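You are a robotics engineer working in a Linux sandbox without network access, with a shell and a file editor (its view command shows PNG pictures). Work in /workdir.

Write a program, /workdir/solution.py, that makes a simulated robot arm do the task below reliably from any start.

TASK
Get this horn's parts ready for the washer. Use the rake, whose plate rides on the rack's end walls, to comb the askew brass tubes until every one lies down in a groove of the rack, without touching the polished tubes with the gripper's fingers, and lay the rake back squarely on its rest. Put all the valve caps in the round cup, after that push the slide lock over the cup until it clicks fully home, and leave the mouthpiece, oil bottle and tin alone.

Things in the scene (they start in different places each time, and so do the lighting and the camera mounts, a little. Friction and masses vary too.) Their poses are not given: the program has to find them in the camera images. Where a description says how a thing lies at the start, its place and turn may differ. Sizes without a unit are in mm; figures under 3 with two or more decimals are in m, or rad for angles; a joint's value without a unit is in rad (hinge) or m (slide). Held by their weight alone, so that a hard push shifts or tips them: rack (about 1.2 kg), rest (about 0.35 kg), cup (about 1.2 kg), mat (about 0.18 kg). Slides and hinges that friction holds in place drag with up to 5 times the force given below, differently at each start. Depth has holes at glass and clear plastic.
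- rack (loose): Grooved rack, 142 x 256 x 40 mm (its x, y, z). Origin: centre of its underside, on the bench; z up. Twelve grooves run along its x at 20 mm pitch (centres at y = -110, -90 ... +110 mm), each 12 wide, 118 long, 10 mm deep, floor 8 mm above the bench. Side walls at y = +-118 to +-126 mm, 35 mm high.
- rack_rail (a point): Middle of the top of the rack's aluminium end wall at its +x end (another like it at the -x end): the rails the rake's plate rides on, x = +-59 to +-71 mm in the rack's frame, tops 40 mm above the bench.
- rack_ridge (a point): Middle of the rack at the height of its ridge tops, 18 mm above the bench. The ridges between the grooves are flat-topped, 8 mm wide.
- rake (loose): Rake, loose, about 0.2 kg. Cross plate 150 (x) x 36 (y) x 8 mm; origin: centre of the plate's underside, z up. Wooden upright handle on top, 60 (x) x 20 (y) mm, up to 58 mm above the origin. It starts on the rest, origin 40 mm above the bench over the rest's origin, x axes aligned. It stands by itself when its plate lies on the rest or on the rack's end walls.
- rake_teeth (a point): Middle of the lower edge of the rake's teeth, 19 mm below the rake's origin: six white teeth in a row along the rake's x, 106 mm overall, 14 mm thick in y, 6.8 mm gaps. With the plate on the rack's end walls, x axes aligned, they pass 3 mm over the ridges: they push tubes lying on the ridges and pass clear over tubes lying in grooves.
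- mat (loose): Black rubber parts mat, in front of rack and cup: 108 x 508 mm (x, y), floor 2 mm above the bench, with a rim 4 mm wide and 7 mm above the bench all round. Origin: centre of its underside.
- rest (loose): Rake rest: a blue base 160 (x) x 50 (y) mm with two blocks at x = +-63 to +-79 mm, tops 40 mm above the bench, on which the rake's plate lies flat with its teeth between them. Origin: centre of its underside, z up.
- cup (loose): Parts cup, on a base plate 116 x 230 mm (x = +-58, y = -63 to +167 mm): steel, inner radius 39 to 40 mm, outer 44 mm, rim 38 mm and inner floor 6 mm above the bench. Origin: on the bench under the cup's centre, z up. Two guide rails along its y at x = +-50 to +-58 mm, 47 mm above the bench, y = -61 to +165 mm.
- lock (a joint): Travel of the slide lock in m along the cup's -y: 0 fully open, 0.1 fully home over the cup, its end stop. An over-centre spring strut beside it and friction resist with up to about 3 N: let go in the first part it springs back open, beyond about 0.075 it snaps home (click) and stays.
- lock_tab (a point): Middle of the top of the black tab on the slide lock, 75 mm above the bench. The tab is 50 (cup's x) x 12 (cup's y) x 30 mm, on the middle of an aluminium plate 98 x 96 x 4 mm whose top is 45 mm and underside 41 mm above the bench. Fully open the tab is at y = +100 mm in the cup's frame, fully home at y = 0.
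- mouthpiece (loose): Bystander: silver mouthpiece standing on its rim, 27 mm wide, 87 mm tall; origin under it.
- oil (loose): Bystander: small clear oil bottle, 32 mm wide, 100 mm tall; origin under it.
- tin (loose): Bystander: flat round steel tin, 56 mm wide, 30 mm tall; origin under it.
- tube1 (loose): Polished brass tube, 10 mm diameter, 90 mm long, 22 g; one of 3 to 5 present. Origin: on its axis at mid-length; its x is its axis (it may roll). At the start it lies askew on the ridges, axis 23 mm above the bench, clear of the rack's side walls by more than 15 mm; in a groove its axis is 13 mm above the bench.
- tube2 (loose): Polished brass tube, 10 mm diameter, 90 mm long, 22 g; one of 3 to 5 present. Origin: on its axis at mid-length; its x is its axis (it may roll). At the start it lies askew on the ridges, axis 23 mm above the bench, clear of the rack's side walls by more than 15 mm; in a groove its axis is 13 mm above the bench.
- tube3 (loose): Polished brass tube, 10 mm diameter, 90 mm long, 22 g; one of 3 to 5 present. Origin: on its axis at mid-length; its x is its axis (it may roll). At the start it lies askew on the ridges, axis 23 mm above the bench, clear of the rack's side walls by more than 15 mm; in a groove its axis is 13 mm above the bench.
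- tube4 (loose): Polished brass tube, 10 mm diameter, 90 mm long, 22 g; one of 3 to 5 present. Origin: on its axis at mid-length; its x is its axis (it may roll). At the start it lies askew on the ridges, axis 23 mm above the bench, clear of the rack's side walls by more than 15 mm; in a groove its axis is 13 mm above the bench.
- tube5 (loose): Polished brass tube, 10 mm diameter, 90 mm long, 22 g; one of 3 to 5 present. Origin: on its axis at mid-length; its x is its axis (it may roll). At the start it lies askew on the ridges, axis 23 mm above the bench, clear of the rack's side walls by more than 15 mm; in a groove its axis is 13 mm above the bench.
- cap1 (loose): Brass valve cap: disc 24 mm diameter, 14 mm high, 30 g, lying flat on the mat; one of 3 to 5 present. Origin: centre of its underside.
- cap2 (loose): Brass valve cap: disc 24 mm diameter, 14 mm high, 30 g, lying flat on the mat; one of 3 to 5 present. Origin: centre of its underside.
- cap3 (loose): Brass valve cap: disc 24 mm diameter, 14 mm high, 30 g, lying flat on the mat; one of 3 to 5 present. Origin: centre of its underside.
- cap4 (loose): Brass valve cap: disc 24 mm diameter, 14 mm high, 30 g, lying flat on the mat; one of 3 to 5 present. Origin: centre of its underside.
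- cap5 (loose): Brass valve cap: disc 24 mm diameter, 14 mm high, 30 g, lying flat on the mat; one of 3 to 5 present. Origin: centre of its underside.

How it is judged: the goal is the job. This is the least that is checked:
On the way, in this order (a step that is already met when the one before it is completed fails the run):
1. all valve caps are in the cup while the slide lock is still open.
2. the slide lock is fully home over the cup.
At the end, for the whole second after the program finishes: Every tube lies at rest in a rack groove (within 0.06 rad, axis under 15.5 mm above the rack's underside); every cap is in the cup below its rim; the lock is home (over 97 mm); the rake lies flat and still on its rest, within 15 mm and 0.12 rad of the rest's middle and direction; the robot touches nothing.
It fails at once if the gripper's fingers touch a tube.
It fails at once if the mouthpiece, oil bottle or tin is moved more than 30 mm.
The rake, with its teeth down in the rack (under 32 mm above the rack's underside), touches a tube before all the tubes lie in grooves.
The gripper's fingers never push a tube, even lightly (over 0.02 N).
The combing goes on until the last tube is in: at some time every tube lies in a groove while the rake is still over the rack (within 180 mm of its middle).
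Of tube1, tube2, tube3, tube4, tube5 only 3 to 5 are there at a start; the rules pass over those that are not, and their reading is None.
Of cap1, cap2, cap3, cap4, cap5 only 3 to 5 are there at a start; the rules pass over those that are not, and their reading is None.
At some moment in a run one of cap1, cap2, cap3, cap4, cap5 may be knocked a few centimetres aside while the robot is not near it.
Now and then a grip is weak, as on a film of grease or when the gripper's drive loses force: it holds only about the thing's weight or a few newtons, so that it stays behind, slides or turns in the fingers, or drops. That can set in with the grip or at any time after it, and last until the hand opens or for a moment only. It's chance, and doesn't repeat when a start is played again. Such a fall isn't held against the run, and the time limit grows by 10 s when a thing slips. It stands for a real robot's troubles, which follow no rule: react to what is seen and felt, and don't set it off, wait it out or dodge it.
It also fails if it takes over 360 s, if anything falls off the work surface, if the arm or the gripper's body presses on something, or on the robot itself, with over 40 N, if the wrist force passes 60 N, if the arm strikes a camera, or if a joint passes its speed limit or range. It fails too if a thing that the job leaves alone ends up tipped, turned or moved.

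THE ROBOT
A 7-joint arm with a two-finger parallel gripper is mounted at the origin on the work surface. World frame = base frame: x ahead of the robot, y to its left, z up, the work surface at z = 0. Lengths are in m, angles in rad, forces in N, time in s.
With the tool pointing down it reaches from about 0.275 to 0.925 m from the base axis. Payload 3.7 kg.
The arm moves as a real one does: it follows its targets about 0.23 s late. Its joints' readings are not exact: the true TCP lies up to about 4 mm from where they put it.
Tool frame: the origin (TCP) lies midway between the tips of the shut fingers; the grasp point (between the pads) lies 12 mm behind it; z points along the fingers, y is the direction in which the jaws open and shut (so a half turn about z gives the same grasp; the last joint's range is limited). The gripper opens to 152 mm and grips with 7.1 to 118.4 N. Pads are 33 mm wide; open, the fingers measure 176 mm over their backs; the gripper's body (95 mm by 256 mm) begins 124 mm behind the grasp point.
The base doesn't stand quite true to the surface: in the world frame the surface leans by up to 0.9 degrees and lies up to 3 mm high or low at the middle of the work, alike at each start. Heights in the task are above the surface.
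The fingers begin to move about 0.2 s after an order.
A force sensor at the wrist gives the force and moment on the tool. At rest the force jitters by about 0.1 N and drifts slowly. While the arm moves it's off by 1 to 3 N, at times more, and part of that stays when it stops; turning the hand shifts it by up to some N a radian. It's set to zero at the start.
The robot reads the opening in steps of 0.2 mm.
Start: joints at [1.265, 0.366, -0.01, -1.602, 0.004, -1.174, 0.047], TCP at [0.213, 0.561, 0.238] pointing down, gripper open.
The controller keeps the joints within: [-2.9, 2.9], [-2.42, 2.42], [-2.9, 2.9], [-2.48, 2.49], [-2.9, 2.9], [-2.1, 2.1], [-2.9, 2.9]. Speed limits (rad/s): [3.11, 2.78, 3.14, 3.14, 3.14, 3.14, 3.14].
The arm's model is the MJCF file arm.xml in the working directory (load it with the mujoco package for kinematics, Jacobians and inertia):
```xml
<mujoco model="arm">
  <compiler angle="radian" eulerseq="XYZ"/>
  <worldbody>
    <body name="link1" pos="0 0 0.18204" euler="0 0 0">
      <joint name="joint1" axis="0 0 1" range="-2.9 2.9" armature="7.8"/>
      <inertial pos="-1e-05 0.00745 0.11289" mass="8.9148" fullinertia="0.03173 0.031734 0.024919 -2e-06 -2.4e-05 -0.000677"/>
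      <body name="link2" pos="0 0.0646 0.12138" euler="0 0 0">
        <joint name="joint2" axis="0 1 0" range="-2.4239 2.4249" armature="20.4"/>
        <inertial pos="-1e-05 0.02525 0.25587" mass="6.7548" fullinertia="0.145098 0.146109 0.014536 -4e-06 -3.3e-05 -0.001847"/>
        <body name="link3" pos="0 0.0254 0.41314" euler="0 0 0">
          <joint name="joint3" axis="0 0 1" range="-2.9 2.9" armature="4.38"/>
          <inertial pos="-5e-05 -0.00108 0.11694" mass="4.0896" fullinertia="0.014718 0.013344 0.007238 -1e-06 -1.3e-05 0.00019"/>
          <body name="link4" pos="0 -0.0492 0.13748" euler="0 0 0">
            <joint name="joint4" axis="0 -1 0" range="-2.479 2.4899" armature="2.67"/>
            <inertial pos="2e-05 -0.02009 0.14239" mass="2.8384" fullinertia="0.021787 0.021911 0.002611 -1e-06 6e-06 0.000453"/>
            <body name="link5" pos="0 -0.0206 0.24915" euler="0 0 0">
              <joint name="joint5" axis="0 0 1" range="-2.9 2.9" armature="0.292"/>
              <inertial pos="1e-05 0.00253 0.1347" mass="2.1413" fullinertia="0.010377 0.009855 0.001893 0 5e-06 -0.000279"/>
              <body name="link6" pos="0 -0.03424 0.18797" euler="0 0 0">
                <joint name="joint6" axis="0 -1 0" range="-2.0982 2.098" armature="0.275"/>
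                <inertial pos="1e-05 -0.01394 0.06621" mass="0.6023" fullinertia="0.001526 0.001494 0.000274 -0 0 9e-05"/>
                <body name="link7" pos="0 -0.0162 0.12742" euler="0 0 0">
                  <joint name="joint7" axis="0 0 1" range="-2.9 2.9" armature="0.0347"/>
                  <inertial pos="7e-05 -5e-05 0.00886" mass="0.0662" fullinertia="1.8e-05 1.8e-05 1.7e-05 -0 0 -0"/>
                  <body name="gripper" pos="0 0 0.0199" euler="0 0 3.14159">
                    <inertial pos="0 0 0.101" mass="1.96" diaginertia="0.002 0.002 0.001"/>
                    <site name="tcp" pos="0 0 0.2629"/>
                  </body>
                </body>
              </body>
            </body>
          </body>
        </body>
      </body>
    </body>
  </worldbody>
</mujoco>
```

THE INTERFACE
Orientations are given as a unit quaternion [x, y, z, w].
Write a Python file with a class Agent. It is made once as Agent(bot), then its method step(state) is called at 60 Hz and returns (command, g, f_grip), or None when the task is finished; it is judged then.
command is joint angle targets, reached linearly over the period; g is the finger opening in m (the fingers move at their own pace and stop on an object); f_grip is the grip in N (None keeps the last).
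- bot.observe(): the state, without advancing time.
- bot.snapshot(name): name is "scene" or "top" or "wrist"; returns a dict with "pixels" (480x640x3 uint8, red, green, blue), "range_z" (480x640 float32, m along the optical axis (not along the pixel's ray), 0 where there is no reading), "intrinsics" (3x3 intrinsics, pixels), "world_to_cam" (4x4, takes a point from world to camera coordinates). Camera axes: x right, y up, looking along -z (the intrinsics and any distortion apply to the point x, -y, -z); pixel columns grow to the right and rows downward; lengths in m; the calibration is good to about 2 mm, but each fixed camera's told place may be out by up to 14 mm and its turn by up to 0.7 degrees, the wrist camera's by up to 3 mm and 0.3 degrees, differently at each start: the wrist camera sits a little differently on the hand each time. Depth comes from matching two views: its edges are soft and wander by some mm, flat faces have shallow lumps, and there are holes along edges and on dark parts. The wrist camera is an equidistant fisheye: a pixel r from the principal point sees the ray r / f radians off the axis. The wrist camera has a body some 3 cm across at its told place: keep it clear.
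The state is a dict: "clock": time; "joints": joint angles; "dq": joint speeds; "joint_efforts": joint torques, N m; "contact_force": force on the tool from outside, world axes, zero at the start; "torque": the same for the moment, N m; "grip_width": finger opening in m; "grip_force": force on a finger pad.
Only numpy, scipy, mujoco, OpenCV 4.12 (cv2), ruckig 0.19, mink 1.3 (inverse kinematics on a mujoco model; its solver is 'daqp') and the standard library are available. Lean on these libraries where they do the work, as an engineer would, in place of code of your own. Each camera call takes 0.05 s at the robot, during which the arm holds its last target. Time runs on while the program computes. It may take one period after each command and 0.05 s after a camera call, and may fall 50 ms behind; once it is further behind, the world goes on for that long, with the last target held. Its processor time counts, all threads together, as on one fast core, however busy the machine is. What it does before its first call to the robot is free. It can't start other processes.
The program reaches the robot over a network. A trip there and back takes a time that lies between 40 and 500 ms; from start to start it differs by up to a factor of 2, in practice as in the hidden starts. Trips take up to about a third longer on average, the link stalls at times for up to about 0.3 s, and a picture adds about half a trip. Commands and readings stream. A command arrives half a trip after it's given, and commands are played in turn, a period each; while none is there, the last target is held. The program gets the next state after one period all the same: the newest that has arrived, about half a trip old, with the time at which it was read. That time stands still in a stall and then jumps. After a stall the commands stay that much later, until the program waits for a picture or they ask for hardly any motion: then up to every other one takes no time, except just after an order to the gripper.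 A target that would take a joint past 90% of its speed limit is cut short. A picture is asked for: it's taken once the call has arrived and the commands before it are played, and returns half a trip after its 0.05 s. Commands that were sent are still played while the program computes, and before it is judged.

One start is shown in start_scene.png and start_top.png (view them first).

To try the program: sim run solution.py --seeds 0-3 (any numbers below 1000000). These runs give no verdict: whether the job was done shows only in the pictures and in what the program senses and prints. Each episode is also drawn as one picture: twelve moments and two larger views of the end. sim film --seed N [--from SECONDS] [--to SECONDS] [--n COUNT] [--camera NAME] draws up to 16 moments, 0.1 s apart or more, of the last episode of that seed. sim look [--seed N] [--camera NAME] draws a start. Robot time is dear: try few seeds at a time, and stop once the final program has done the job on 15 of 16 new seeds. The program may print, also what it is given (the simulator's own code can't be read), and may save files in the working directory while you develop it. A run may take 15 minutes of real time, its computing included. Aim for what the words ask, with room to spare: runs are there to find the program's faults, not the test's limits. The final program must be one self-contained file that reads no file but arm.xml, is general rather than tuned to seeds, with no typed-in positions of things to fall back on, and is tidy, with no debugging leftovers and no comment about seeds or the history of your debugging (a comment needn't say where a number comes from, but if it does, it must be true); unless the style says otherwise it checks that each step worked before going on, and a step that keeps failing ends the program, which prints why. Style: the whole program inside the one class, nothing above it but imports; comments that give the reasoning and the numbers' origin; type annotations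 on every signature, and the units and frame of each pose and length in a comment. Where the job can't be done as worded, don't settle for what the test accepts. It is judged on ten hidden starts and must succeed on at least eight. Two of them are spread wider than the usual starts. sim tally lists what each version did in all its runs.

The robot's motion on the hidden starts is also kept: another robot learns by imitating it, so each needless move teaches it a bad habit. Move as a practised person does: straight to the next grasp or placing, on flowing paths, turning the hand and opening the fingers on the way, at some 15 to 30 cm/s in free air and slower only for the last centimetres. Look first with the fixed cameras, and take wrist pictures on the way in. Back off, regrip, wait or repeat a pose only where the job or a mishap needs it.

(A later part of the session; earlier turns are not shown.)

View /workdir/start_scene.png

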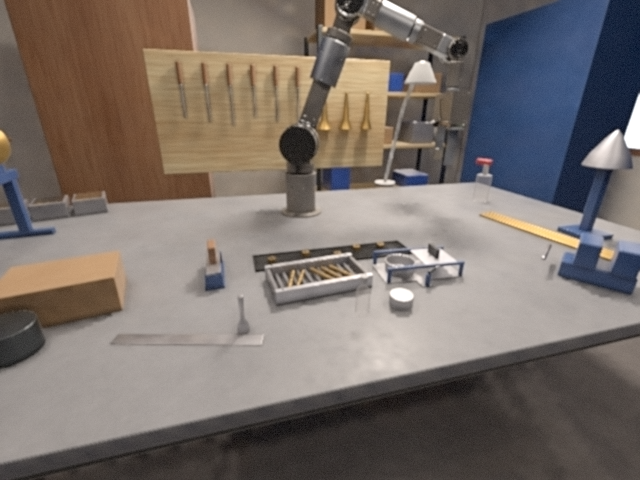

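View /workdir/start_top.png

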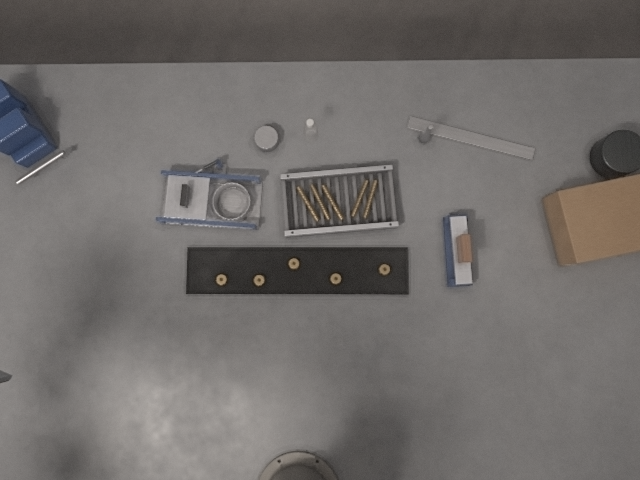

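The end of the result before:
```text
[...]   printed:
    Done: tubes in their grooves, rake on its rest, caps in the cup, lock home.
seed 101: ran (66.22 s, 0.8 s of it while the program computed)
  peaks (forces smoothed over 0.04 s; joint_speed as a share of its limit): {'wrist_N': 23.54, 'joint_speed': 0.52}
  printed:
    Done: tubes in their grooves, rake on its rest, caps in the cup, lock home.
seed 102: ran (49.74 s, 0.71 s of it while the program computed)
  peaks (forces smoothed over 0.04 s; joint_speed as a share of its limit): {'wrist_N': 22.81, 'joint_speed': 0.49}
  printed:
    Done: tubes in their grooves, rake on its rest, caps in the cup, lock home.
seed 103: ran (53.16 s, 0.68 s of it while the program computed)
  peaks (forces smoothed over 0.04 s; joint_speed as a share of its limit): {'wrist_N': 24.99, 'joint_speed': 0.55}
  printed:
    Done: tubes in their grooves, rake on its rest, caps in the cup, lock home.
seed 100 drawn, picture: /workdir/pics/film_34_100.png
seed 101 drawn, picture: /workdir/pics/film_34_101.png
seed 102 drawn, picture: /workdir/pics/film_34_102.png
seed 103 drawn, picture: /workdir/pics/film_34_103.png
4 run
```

```bash
cd /workdir && ls pics | grep film_34; python -c "
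import cv2
for s in range(100,104):
    print(cv2.imread(f'pics/film_34_{s}.png').shape)
"; sim tally | tail -30
```

View /workdir/pics/film_34_100.png

```bash
cd /workdir && wc solution.py && sed -n 1,420p solution.py
```

```text
film_34_100.png
film_34_101.png
film_34_102.png
film_34_103.png
(1125, 1200, 3)
(1125, 1200, 3)
(1125, 1200, 3)
(1125, 1200, 3)
versions 1-2: 8 runs
version 3, dev.py: 1 runs, on seeds 0; peak wrist force 40 N, highest fall 20 mm, largest shift of a thing to be left alone 0 mm
version 4, dev.py: 1 runs, on seeds 2; peak wrist force 3 N, highest fall 0 mm, largest shift of a thing to be left alone 0 mm
version 5, dev.py: 3 runs, on seeds 0-2; peak wrist force 38 N, highest fall 21 mm, largest shift of a thing to be left alone 0 mm
version 6, dev.py: 2 runs, on seeds 3-4; peak wrist force 28 N, highest fall 18 mm, largest shift of a thing to be left alone 0 mm
version 7, dev.py: 3 runs, on seeds 4-6; peak wrist force 26 N, highest fall 20 mm, largest shift of a thing to be left alone 0 mm
version 8, dev.py: 1 runs, on seeds 4; peak wrist force 9 N, highest fall 17 mm, largest shift of a thing to be left alone 0 mm
version 9, dev.py: 2 runs, on seeds 4-5; peak wrist force 67 N, highest fall 5 mm, largest shift of a thing to be left alone 0 mm
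version 10, dev.py: 4 runs, on seeds 4,6-8; peak wrist force 26 N, highest fall 5 mm, largest shift of a thing to be left alone 3 mm
version 11, dev.py: 2 runs, on seeds 8-9; peak wrist force 68 N, highest fall 3 mm, largest shift of a thing to be left alone 0 mm
version 12, dev.py: 2 runs, on seeds 8-9; peak wrist force 24 N, highest fall 63 mm, largest shift of a thing to be left alone 1 mm
version 13, dev.py: 1 runs, on seeds 10; peak wrist force 32 N, highest fall 6 mm, largest shift of a thing to be left alone 1 mm
version 14, solution.py as it stands: 4 runs, on seeds 100-103; peak wrist force 26 N, highest fall 5 mm, largest shift of a thing to be left alone 1 mm
```

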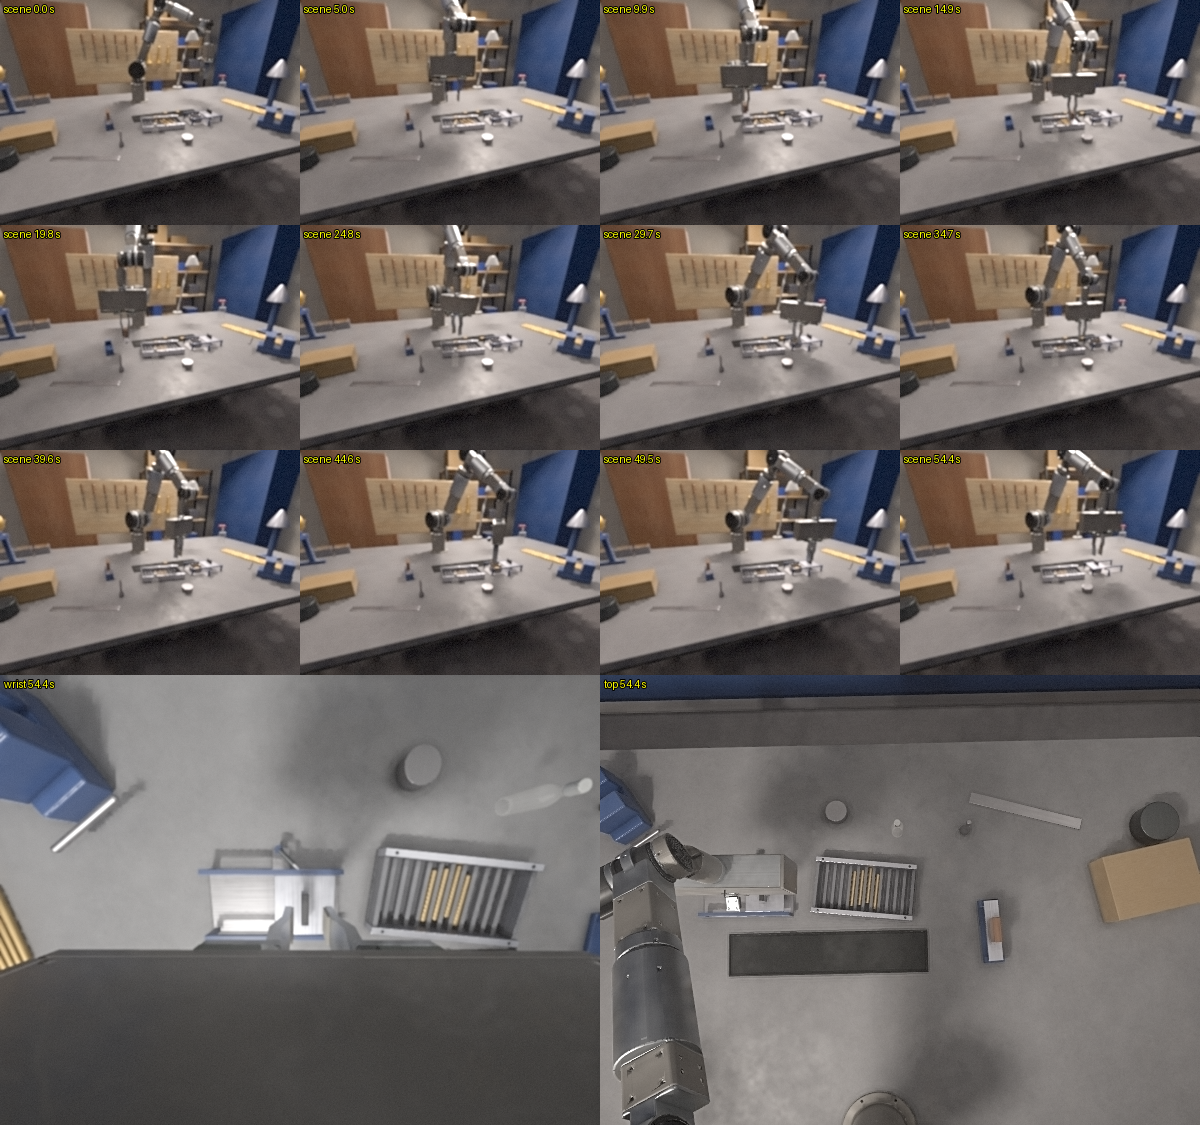

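```text
  872  6627 51000 solution.py
import functools
import itertools
from typing import Any, Callable, Generator, NamedTuple, Optional

import cv2
import mink
import mujoco
import numpy as np
import ruckig
from scipy.optimize import least_squares
from scipy.special import expit


class Agent:
    """Combs the tubes into the rack, puts the caps in the cup and shuts the lock.

    The job is a generator that yields once per control period. Lengths are in m, angles in
    rad and forces in N unless marked mm. A pose is [x, y, z, yaw] in the world frame: for the
    tool it is the TCP's, pointing down, with yaw the heading of the tool's x (the camera's
    side); for a thing it is that of its frame, taken on the bench under its origin. A height
    is measured from the bench, which is found anew in every picture since it leans.
    """

    Motion = Generator[None, None, Any]
    # A leg of a move: goal (tool pose), speed (m/s), distance short of the goal (m) at which
    # the next leg may begin.
    Leg = tuple[np.ndarray, float, float]

    class Failure(Exception):
        """The job cannot go on."""

    class Mishap(Exception):
        """A move was cut short by something felt; the step may be tried again."""

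    class Bump(Mishap):
        """The hand, or what it holds, ran into something."""

    class View(NamedTuple):
        """The pixels of one picture that have a depth."""
        points: np.ndarray  # n x 3, m, world frame
        height: np.ndarray  # n, m above the bench
        brass: np.ndarray   # n, whether the pixel has the colour of brass
        eye: np.ndarray     # the camera's place, m, world frame
        bench: np.ndarray   # the bench's plane in the world frame: z = bench @ [x, y, 1], m

    class Part(NamedTuple):
        """A flat top of a thing, in mm in the thing's frame; a 5 mm wide ring if half_y is 0."""
        x: float
        y: float
        half_x: float
        half_y: float
        top: float
        slides: bool = False

    # Shapes from the task's sizes, lowest part first. The rack's inside is the mean of ridges
    # and grooves; the lock's plate (45 mm) and its rails (47 mm) count as one level.
    RACK = (Part(0, 0, 71, 126, 14), Part(0, 122, 59, 4, 35), Part(0, -122, 59, 4, 35),
            Part(65, 0, 6, 126, 40), Part(-65, 0, 6, 126, 40))
    RAKE = (Part(0, 0, 75, 18, 48), Part(0, 0, 30, 10, 98))  # standing on the rest or the rails
    CUP = (Part(0, 52, 58, 115, 5), Part(0, 0, 41.7, 0, 38), Part(54, 52, 4, 113, 46), Part(-54, 52, 4, 113, 46),
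           Part(0, 100, 50, 48, 46, True), Part(0, 100, 25, 6, 75, True))

    PERIOD = 1 / 60                       # s
    FREE, BRISK, NEAR = 0.27, 0.18, 0.07  # m/s: in free air, up and down, the last centimetres
    COMB = 0.05                           # m/s: a tube needs 0.05 s to fall into its groove
    HOLD = 0.057    # TCP height on the standing rake: the tips stay 9 mm above its plate
    CARRY = 0.115   # TCP height that takes the tips clear of the handle if the rake stays behind
    PEEK = 0.135    # TCP height from which the wrist camera sees the whole rake
    OVER = 0.072    # TCP height at which a held cap clears the rack (40 mm) and rails (47 mm)
    CAP_GAP = 0.044  # finger opening around a 24 mm cap
    # A light grip is the force limiter for this stiff arm and slow link: the pads (friction
    # about 0.9) slide on a thing at about twice the squeeze.
    SQUEEZE = 12.0
    FORCE_LIMIT = 48.0  # short of the 60 N allowed at the wrist
    TRIES = 5
    # Measured from the joints' torques and errors: friction takes about 5 mrad of servo error
    # to overcome, and the servo's integral takes that over in about 0.3 s, but not while the
    # hand presses on something.
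    PLAY, PLAY_TIME = 0.0045, 0.3

    def __init__(self, bot: Any) -> None:
        self.bot = bot
        model = mujoco.MjModel.from_xml_path("arm.xml")
        self.target = mink.Configuration(model)
        self.measured = mink.Configuration(model)
        self.limits = [mink.ConfigurationLimit(model)]
        self.tool_task = mink.FrameTask("tcp", "site", 1.0, 0.5)
        # The spare degree of freedom keeps the elbow up, in the arm's vertical plane.
        self.elbow_task = mink.PostureTask(model, np.array([0, 0, 3e-3, 0, 0, 0, 0]))
        self.elbow_task.set_target(np.zeros(7))
        self.state: dict = {}
        self.pose = np.zeros(4)                  # commanded tool pose
        self.drive = np.zeros(7)                 # each joint's last direction, -1 to 1
        self.lead = np.zeros(7)                  # rad added to the joint targets against friction
        self.pressing = False                    # whether the hand is meant to press on something
        self.trim = 0.0                          # m added to the commanded z during a move
        self.opening, self.squeeze = 0.06, self.SQUEEZE
        self.firm_at = 0.0                       # when the grip was last felt firm, s
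        self.rays: dict[str, np.ndarray] = {}    # per camera and pixel: the point at unit depth
        self.eye_shift = np.zeros(3)             # wrist camera's mounting error, m, camera frame
        self.eye_place = np.zeros(3)             # that camera from the TCP: ahead, left, up, m
        self.rack = self.rest = self.cup = np.zeros(4)   # poses
        self.rail_plane = np.zeros(3)            # the bench under the rack, as View.bench
        self.askew = np.zeros((0, 2))            # points on tubes not yet in: x, y, rack's frame
        self.hold = self.HOLD                    # TCP height at which the held rake stands
        self.caps: list[np.ndarray] = []         # tops of the caps to fetch: x, y, z, world frame
        self.cap_count = self.cupped = 0         # caps in all, and of those in the cup
        self.script = self._job()

    def step(self, state: dict) -> Optional[tuple[np.ndarray, float, float]]:
        """Returns joint targets (rad), finger opening (m) and grip (N), or None when over."""
        self.state = state
        if state["grip_force"] > 0.5 * self.squeeze:
            self.firm_at = state["clock"]
        # The lead fades as the servo's integral replaces it; that stops at about 8 N of contact.
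        if not self.pressing and np.linalg.norm(state["contact_force"]) < 8:
            self.lead *= 1 - self.PERIOD / self.PLAY_TIME
        try:
            next(self.script)
        except StopIteration:
            return None
        except (self.Failure, self.Mishap) as why:
            print(f"Stopped: {why}")
            return None
        return self.target.q + self.lead, self.opening, self.squeeze

    # ------------------------------------------------------------------ the job

    def _job(self) -> Motion:
        """The whole task, in the order of its wording."""
        self.target.update(self.state["joints"])
        self.pose = self._tool_pose()
        yield from self._survey()
        yield from self._settle_tubes()
        yield from self._fill_cup()
        yield from self._shut_lock()
        print("Done: tubes in their grooves, rake on its rest, caps in the cup, lock home.")

    def _survey(self) -> Motion:
        """Finds everything with the top camera, then the rack closely on the way to the rake."""
        top = self._look("top")
        self._calibrate()
        poses = []
        for name, shape in (("rack", self.RACK), ("rake", self.RAKE), ("cup", self.CUP)):
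            score, pose = self._search(top, shape)
            if score < 0.7:
                raise self.Failure(f"the top camera does not show the {name}")
            poses.append(pose)
        self.rack, self.rest, self.cup = rack, rest, cup = poses
        # At the start the caps all lie flat on the mat, their tops 16 mm high.
        caps = [cap for cap in self._find_caps(top)[0] if cap[2] - top.bench @ [cap[0], cap[1], 1] < 0.024]
        if not caps:
            raise self.Failure("the top camera shows no caps")
        self.cap_count = len(caps)

        # 30 mm short of the rack's middle the fingers hide none of its tubes.
        yield from self._move((self._at(rack, -0.03, 0, 0.16), self.FREE, 0))
        view = self._look()
        self._locate_rack(view, 0.05)
        self._find_askew(view)
        if not len(self.askew):
            raise self.Failure("the wrist camera shows no tubes on the rack")
        # The top camera's mount is off by up to 3 cm on the bench, much alike for all things.
        shift = np.r_[self.rack[:2] - rack[:2], 0, 0]
        self.rest, self.cup = rest + shift, cup + shift
        self.caps = [cap + shift[:3] for cap in caps]
        for point in (self.rest, self.cup, *self.caps):
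            point[2] += (self.rail_plane - top.bench) @ [point[0], point[1], 1]

    # ------------------------------------------------------------------ rake and tubes

    def _settle_tubes(self) -> Motion:
        """Combs until no tube is askew and leaves the rake on its rest, the fingers open."""
        rake, _ = yield from self._find_rake(self.rest)
        self.rest = rake  # it starts squarely over the rest's origin
        rounds, combed = 0, False
        for _ in range(self.TRIES):
            try:
                yield from self._take_rake(rake)
                lift = [(self._raised_to(self.rest[2] + self.CARRY), self.BRISK, 0.015)]
                while not combed and rounds < 2 * self.TRIES:
                    yield from self._comb(lift, rounds)
                    rounds, combed, lift = rounds + 1, not len(self.askew), []
                yield from self._lay_rake(lift)
                rake = self._locate_rake(self._look(), self.rest)
                if not combed:
                    yield from self._move((self._raised_to(self.rest[2] + self.PEEK), self.BRISK, 0))
                    raise self.Failure("a tube stays out of the grooves after repeated combing")
            except self.Mishap as why:
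                print(f"Rake: {why}; taking it again.")
                where = self._tool_pose()
                yield from self._let_go_of_rake(where)
                rake, view = yield from self._find_rake(where)
                if np.hypot(*self._within(self.rack, rake)) < 0.12:
                    self._find_askew(view)  # what is combed already need not be combed again
            # Well inside the 15 mm and 0.12 rad that count as square on the rest.
            off = rake - self.rest
            if combed and np.linalg.norm(off[:2]) < 0.008 and abs(off[2]) < 0.004 and abs(off[3]) < 0.06:
                return
        raise self.Failure("the rake keeps slipping or will not sit squarely on its rest")

    def _find_rake(self, near: np.ndarray) -> Motion:
        """Goes right above the rake, starting at the pose near; returns its pose and the view."""
        for _ in range(3):
            yield from self._move((self._at(np.r_[near[:2], self.rest[2], near[3]], -0.01, 0, self.PEEK), self.FREE, 0))
            view = self._look()
            rake = self._locate_rake(view, near)
            # From farther off the fingers, 20 mm to each side, would come down on the handle.
            if np.linalg.norm(rake[:2] - near[:2]) < 0.018:
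                return rake, view
            near = rake
        raise self.Failure("the rake is not seen in the same place twice")

    def _take_rake(self, rake: np.ndarray) -> Motion:
        """Grips the handle of the rake that stands at the given pose."""
        self.hold = self.HOLD
        yield from self._move((self._at(rake, 0, 0, self.HOLD + 0.015), self.BRISK, 0.012),
                              (self._at(rake, 0, 0, self.HOLD), self.NEAR, 0))
        # The handle is 20 mm thick; 9 N of squeeze hold eight times the rake's weight.
        yield from self._close(0.017, 0.023, 9.0)

    def _comb(self, lift: list[Leg], rounds_done: int) -> Motion:
        """Makes one round of strokes, then looks at the rack on the way to the rest."""
        legs, hop = list(lift), self.CARRY - self.HOLD - 0.01
        strokes = self._plan_strokes(rounds_done)
        for number, (start, end) in enumerate(strokes, 1):
            way = np.sign(end - start)
            # The plate touches down with the stroke already under way, so that no joint has to
            # reverse under load.
            legs += [(self._on_rails(start, hop), self.FREE, 0.004),
                     (self._on_rails(start, 0.002), 0.1, 0.0015),
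                     (self._on_rails(start + way * 0.012, 0), self.COMB, 0.004),
                     (self._on_rails(end, 0), self.COMB, 0.001)]
            # Between strokes the teeth only have to clear tubes and side walls. They draw back
            # a little as they rise, so as not to lift a tube that they were pushing.
            hop = 0.02 if number < len(strokes) else self.CARRY - self.HOLD
            legs.append((self._on_rails(end - way * 0.002, hop), self.BRISK, hop / 4))
        # From beside the rack neither the rake nor the fingers hide a groove.
        beside = (self._at(self.rack, -0.02, -0.18, self.CARRY), self.FREE, 0)
        try:
            yield from self._move(*legs, beside, watch=self._watch_rake)
        except self.Bump as why:
            print(f"Rake: {why}; lifting it out.")
            yield from self._move((np.r_[self._tool_pose()[:2], beside[0][2:]], self.BRISK, 0.015), beside)
        view = self._look()
        self._measure_hold(view)
        self._locate_rack(view, 0.1)
        self._find_askew(view)

    def _plan_strokes(self, rounds_done: int) -> list[tuple[float, float]]:
        """Returns the start and end of each stroke as the rake's y in the rack's frame.

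        A tube pushed up to a side wall over a taken groove is lost, as the teeth no longer fit
        behind it. So the tubes are combed towards the middle from both ends.
        """
        y = self.askew[:, 1]
        if not len(y):
            return []
        reach = {side: float(np.percentile(side * y, 99.7)) for side in (-1, 1)}
        # The teeth (+-7 mm) go down midway between tube and wall (118 mm), 3 mm or more off
        # the wall, and no farther from the tube than is needed.
        entry = {side: side * min(r + 0.016, (r + 0.118) / 2, 0.108) for side, r in reach.items()}
        stop = 0.075  # the teeth still fit behind a tube that they have pushed this far
        side = 1 if y.mean() > 0 else -1
        if reach[side] > 0.105 or (rounds_done % 3 == 2 and reach[-side] < 0.1):
            # No room behind it, or two rounds have not done it: on to the last groove.
            return [(entry[-side], side * 0.096)]
        if reach[1] + reach[-1] > 0.08:  # more than one tube's worth
            return [(entry[-1], float(y.mean()) - 0.005), (entry[1], -stop)]
        return [(entry[side], -side * stop)]

    def _on_rails(self, y: float, lift: float) -> np.ndarray:
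        """Tool pose that holds the rake at y (rack's frame), its plate lift above the rails."""
        pose = self._at(self.rack, 0, y, 0)
        pose[2] = self.rail_plane @ [pose[0], pose[1], 1] + self.hold + lift
        return pose

    def _watch_rake(self) -> None:
        """Notices a slipping rake, and keeps the plate riding lightly on the rails."""
        if self.state["grip_width"] < 0.012:
            raise self.Mishap("it slipped from the fingers")
        tool = self._tool_pose()
        x, y = self._within(self.rack, tool)
        if abs(x) > 0.01 or abs(y) > 0.12 or tool[2] > self._on_rails(y, 0.003)[2]:
            return
        # A weakness that lasts calls for a new grip, but only now that the rake stands.
        if self.state["clock"] - self.firm_at > 0.3:
            raise self.Mishap("the grip went weak")
        # Pressing harder would drag the rack. The arm gives about 1 mm to 10 N and answers
        # 0.5 s late, which 0.05 mm/s per N follows without swinging.
        error = np.clip(self.state["contact_force"][2] - 3.0, -5, 15)
        self.trim = float(np.clip(self.trim + 5e-5 * error * self.PERIOD, -0.002, 0.003))

    def _measure_hold(self, view: View) -> None:
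        """Measures how far the rake has slid up or down in the fingers, from its plate's top."""
        # The arm is still moving when the picture is taken, so the hand is placed by the camera.
        tool = self._at(np.r_[view.eye, self.pose[3]], *-self.eye_place)
        x, y = self._within(tool, view.points)
        below = tool[2] - view.points[:, 2]
        plate = (x > 0.04) & (x < 0.065) & (abs(y) < 0.012) & (below > -0.005) & (below < 0.055)
        if plate.sum() < 100 or self.state["grip_width"] < 0.012:
            raise self.Mishap("it slipped from the fingers")
        self.hold = float(np.median(below[plate])) + 0.048

    def _lay_rake(self, lift: list[Leg]) -> Motion:
        """Stands the held rake on its rest and opens the fingers."""
        yield from self._move(*lift, (self._at(self.rest, 0, 0, self.hold + 0.04), self.FREE, 0.012),
                              (self._at(self.rest, 0, 0, self.hold + 0.012), self.BRISK, 0.008),
                              (self._at(self.rest, 0, 0, self.hold), 0.05, 0), watch=self._watch_rake)
        yield from self._open(self.CAP_GAP)

    def _let_go_of_rake(self, where: np.ndarray) -> Motion:
        """After a mishap felt at the tool pose where: frees the fingers and rises clear."""
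        if self.state["grip_width"] > 0.012:
            yield from self._move((where, self.BRISK, 0))
        yield from self._open(0.06)
        yield from self._move((self._raised_to(self.rest[2] + self.PEEK), self.BRISK, 0))

    def _locate_rake(self, view: View, near: np.ndarray) -> np.ndarray:
        """Pose of the upright rake near a pose; z is 40 mm below its plate wherever it stands."""
        score, pose = self._search(view, self.RAKE, near, 0.04, 0.16)
        if score < 0.75:  # a slip may be noticed up to 20 cm further on
            score, pose = self._search(view, self.RAKE, near, 0.2, 0.53)
        x, y = self._within(pose, view.points)
        handle = view.height[(abs(x) < 0.026) & (abs(y) < 0.006) & (view.height > 0.07) & (view.height < 0.112)]
        if score < 0.6 or len(handle) < 50:
            raise self.Failure("the rake is not standing upright where it was left")
        # After a slip it may stand higher, on a tube, or lower, on the bench.
        lift = float(np.median(handle)) - 0.098
        lift *= abs(lift) > 0.003
        pose = self._refine(view._replace(height=view.height - lift), self.RAKE, pose)[0]
        return pose + [0, 0, lift, 0]

    def _locate_rack(self, view: View, span: float) -> None:
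        """Finds the rack within span of its last pose."""
        score, pose = self._search(view, self.RACK, self.rack, span, 0.16)
        if score < 0.65:
            raise self.Failure("the wrist camera does not show the rack")
        self.rack, self.rail_plane = self._refine(view, self.RACK, pose)[0], view.bench

    def _find_askew(self, view: View) -> None:
        """Finds the points on tubes that are not in a groove."""
        # A tube's top is 18 mm high in a groove, 23 mm or more on a groove's edge.
        high = view.brass & (view.height > 0.0215) & (view.height < 0.042)
        x, y = self._within(self.rack, view.points[high])
        inside = (abs(x) < 0.056) & (abs(y) < 0.116)
        points = np.c_[x, y][inside]
        self.askew = points if len(points) > 40 else points[:0]  # a tube makes hundreds

    # ------------------------------------------------------------------ caps

    def _fill_cup(self) -> Motion:
        """Puts all caps in the cup, and ends above the lock's tab with none left in sight."""
        lift = [(self._raised_to(self.rest[2] + 0.125), self.BRISK, 0.015)]  # well over the handle
        for _ in range(self.cap_count + 3 * self.TRIES):
            legs, lift = lift, []
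            try:
                if self.caps:
                    yaw, inner, offset = self._next_place()
                    cap, bench = yield from self._approach_cap(legs, yaw)
                    yield from self._take_cap(cap, bench, yaw, offset)
                    yield from self._deliver_cap(cap, yaw, inner, offset)
                    # Up and a little inwards, since the opened fingers are close to the wall.
                    lift = [(self._at(np.r_[self.cup[:3], yaw], 0, 0, self.OVER), self.BRISK, 0.015)]
                elif self.cupped < self.cap_count:
                    yield from self._hunt_caps(legs, self.cup)
                    if not self.caps and self.cupped < self.cap_count:
                        raise self.Failure("a cap is neither in the cup nor anywhere in sight")
                else:
                    if legs:  # the tab is 75 mm high
                        legs = [(np.r_[legs[0][0][:2], self.cup[2] + 0.1, self.pose[3]], self.BRISK, 0.03)]
                    yield from self._move(*legs, (self._at(self.cup, 0, 0.1, 0.105), self.FREE, 0), opening=0.036)
                    view = self._look()
                    self._locate_cup(view)
                    self.caps = self._find_caps(view)[0]
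                    if not self.caps:
                        return
                    self.cupped = max(self.cap_count - len(self.caps), 0)
            except self.Mishap as why:
                print(f"Cap: {why}; looking for it.")
                where, rise = self._tool_pose(), self._raised_to(max(self.pose[2], self.cup[2] + 0.09))
                yield from self._hunt_caps([(rise, self.BRISK, 0.03)], where)
                if len(self.caps) + self.cupped < self.cap_count and np.hypot(*self._within(self.cup, where)) < 0.035:
                    self.cupped += 1  # lost over the cup and not outside it: hidden among the others
        raise self.Failure("a cap keeps escaping")

    def _next_place(self) -> tuple[float, float, float]:
        """Returns the tool's yaw for the next cap, and along the tool's x the TCP's distance
        from the cup's middle and the cap's distance from the TCP.

        Three stacked caps would stand above the rim and a cap dropped from the rim tumbles, so
        they are lowered side by side into a ring, 2 to 5 mm apart. The fingers only fit in the
        cup within 10 mm of its middle; the cap reaches the ring by being held towards one edge
        of the 33 mm pads. The places are taken in the order that turns the hand least.
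        """
        count = int(np.clip(self.cap_count, 3, 5))
        radius = min(0.0145 / np.sin(np.pi / count), 0.022)
        bearings = 2 * np.pi * (np.arange(count) + (0.5 if count == 4 else 0)) / count
        places = sorted((np.arctan(np.tan(b)).round(3), np.sign(np.cos(b))) for b in bearings)
        turn, side = places[self.cupped % count]
        inner = min(0.01, radius / 2)
        return self.cup[3] + turn, side * inner, side * (radius - inner)

    def _approach_cap(self, lift: list[Leg], yaw: float) -> Motion:
        """Goes above the nearest cap; returns its top (world frame) and the bench's z there."""
        cap = min(self.caps, key=lambda c: np.linalg.norm(c[:2] - self.pose[:2]))
        for _ in range(3):
            # 15 mm short of the cap, the fingers do not hide it.
            above = self._at(np.r_[cap, yaw], -0.015, 0, 0.062)
            yield from self._move(*lift, (above, self.FREE, 0), opening=self.CAP_GAP)
            view, lift = self._look(), []
            self.caps = [c for c in self.caps if c is not cap]
            seen = self._note_caps(view)
            expected, cap = cap, min(seen, key=lambda c: np.linalg.norm(c[:2] - cap[:2]), default=None)
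            if cap is None:
                break
            # A cap that was knocked farther aside may be half hidden, and is looked at again.
            if np.linalg.norm(cap[:2] - expected[:2]) < 0.018:
                self.caps = [c for c in self.caps if c is not cap]
                return cap, view.bench @ [cap[0], cap[1], 1]
```

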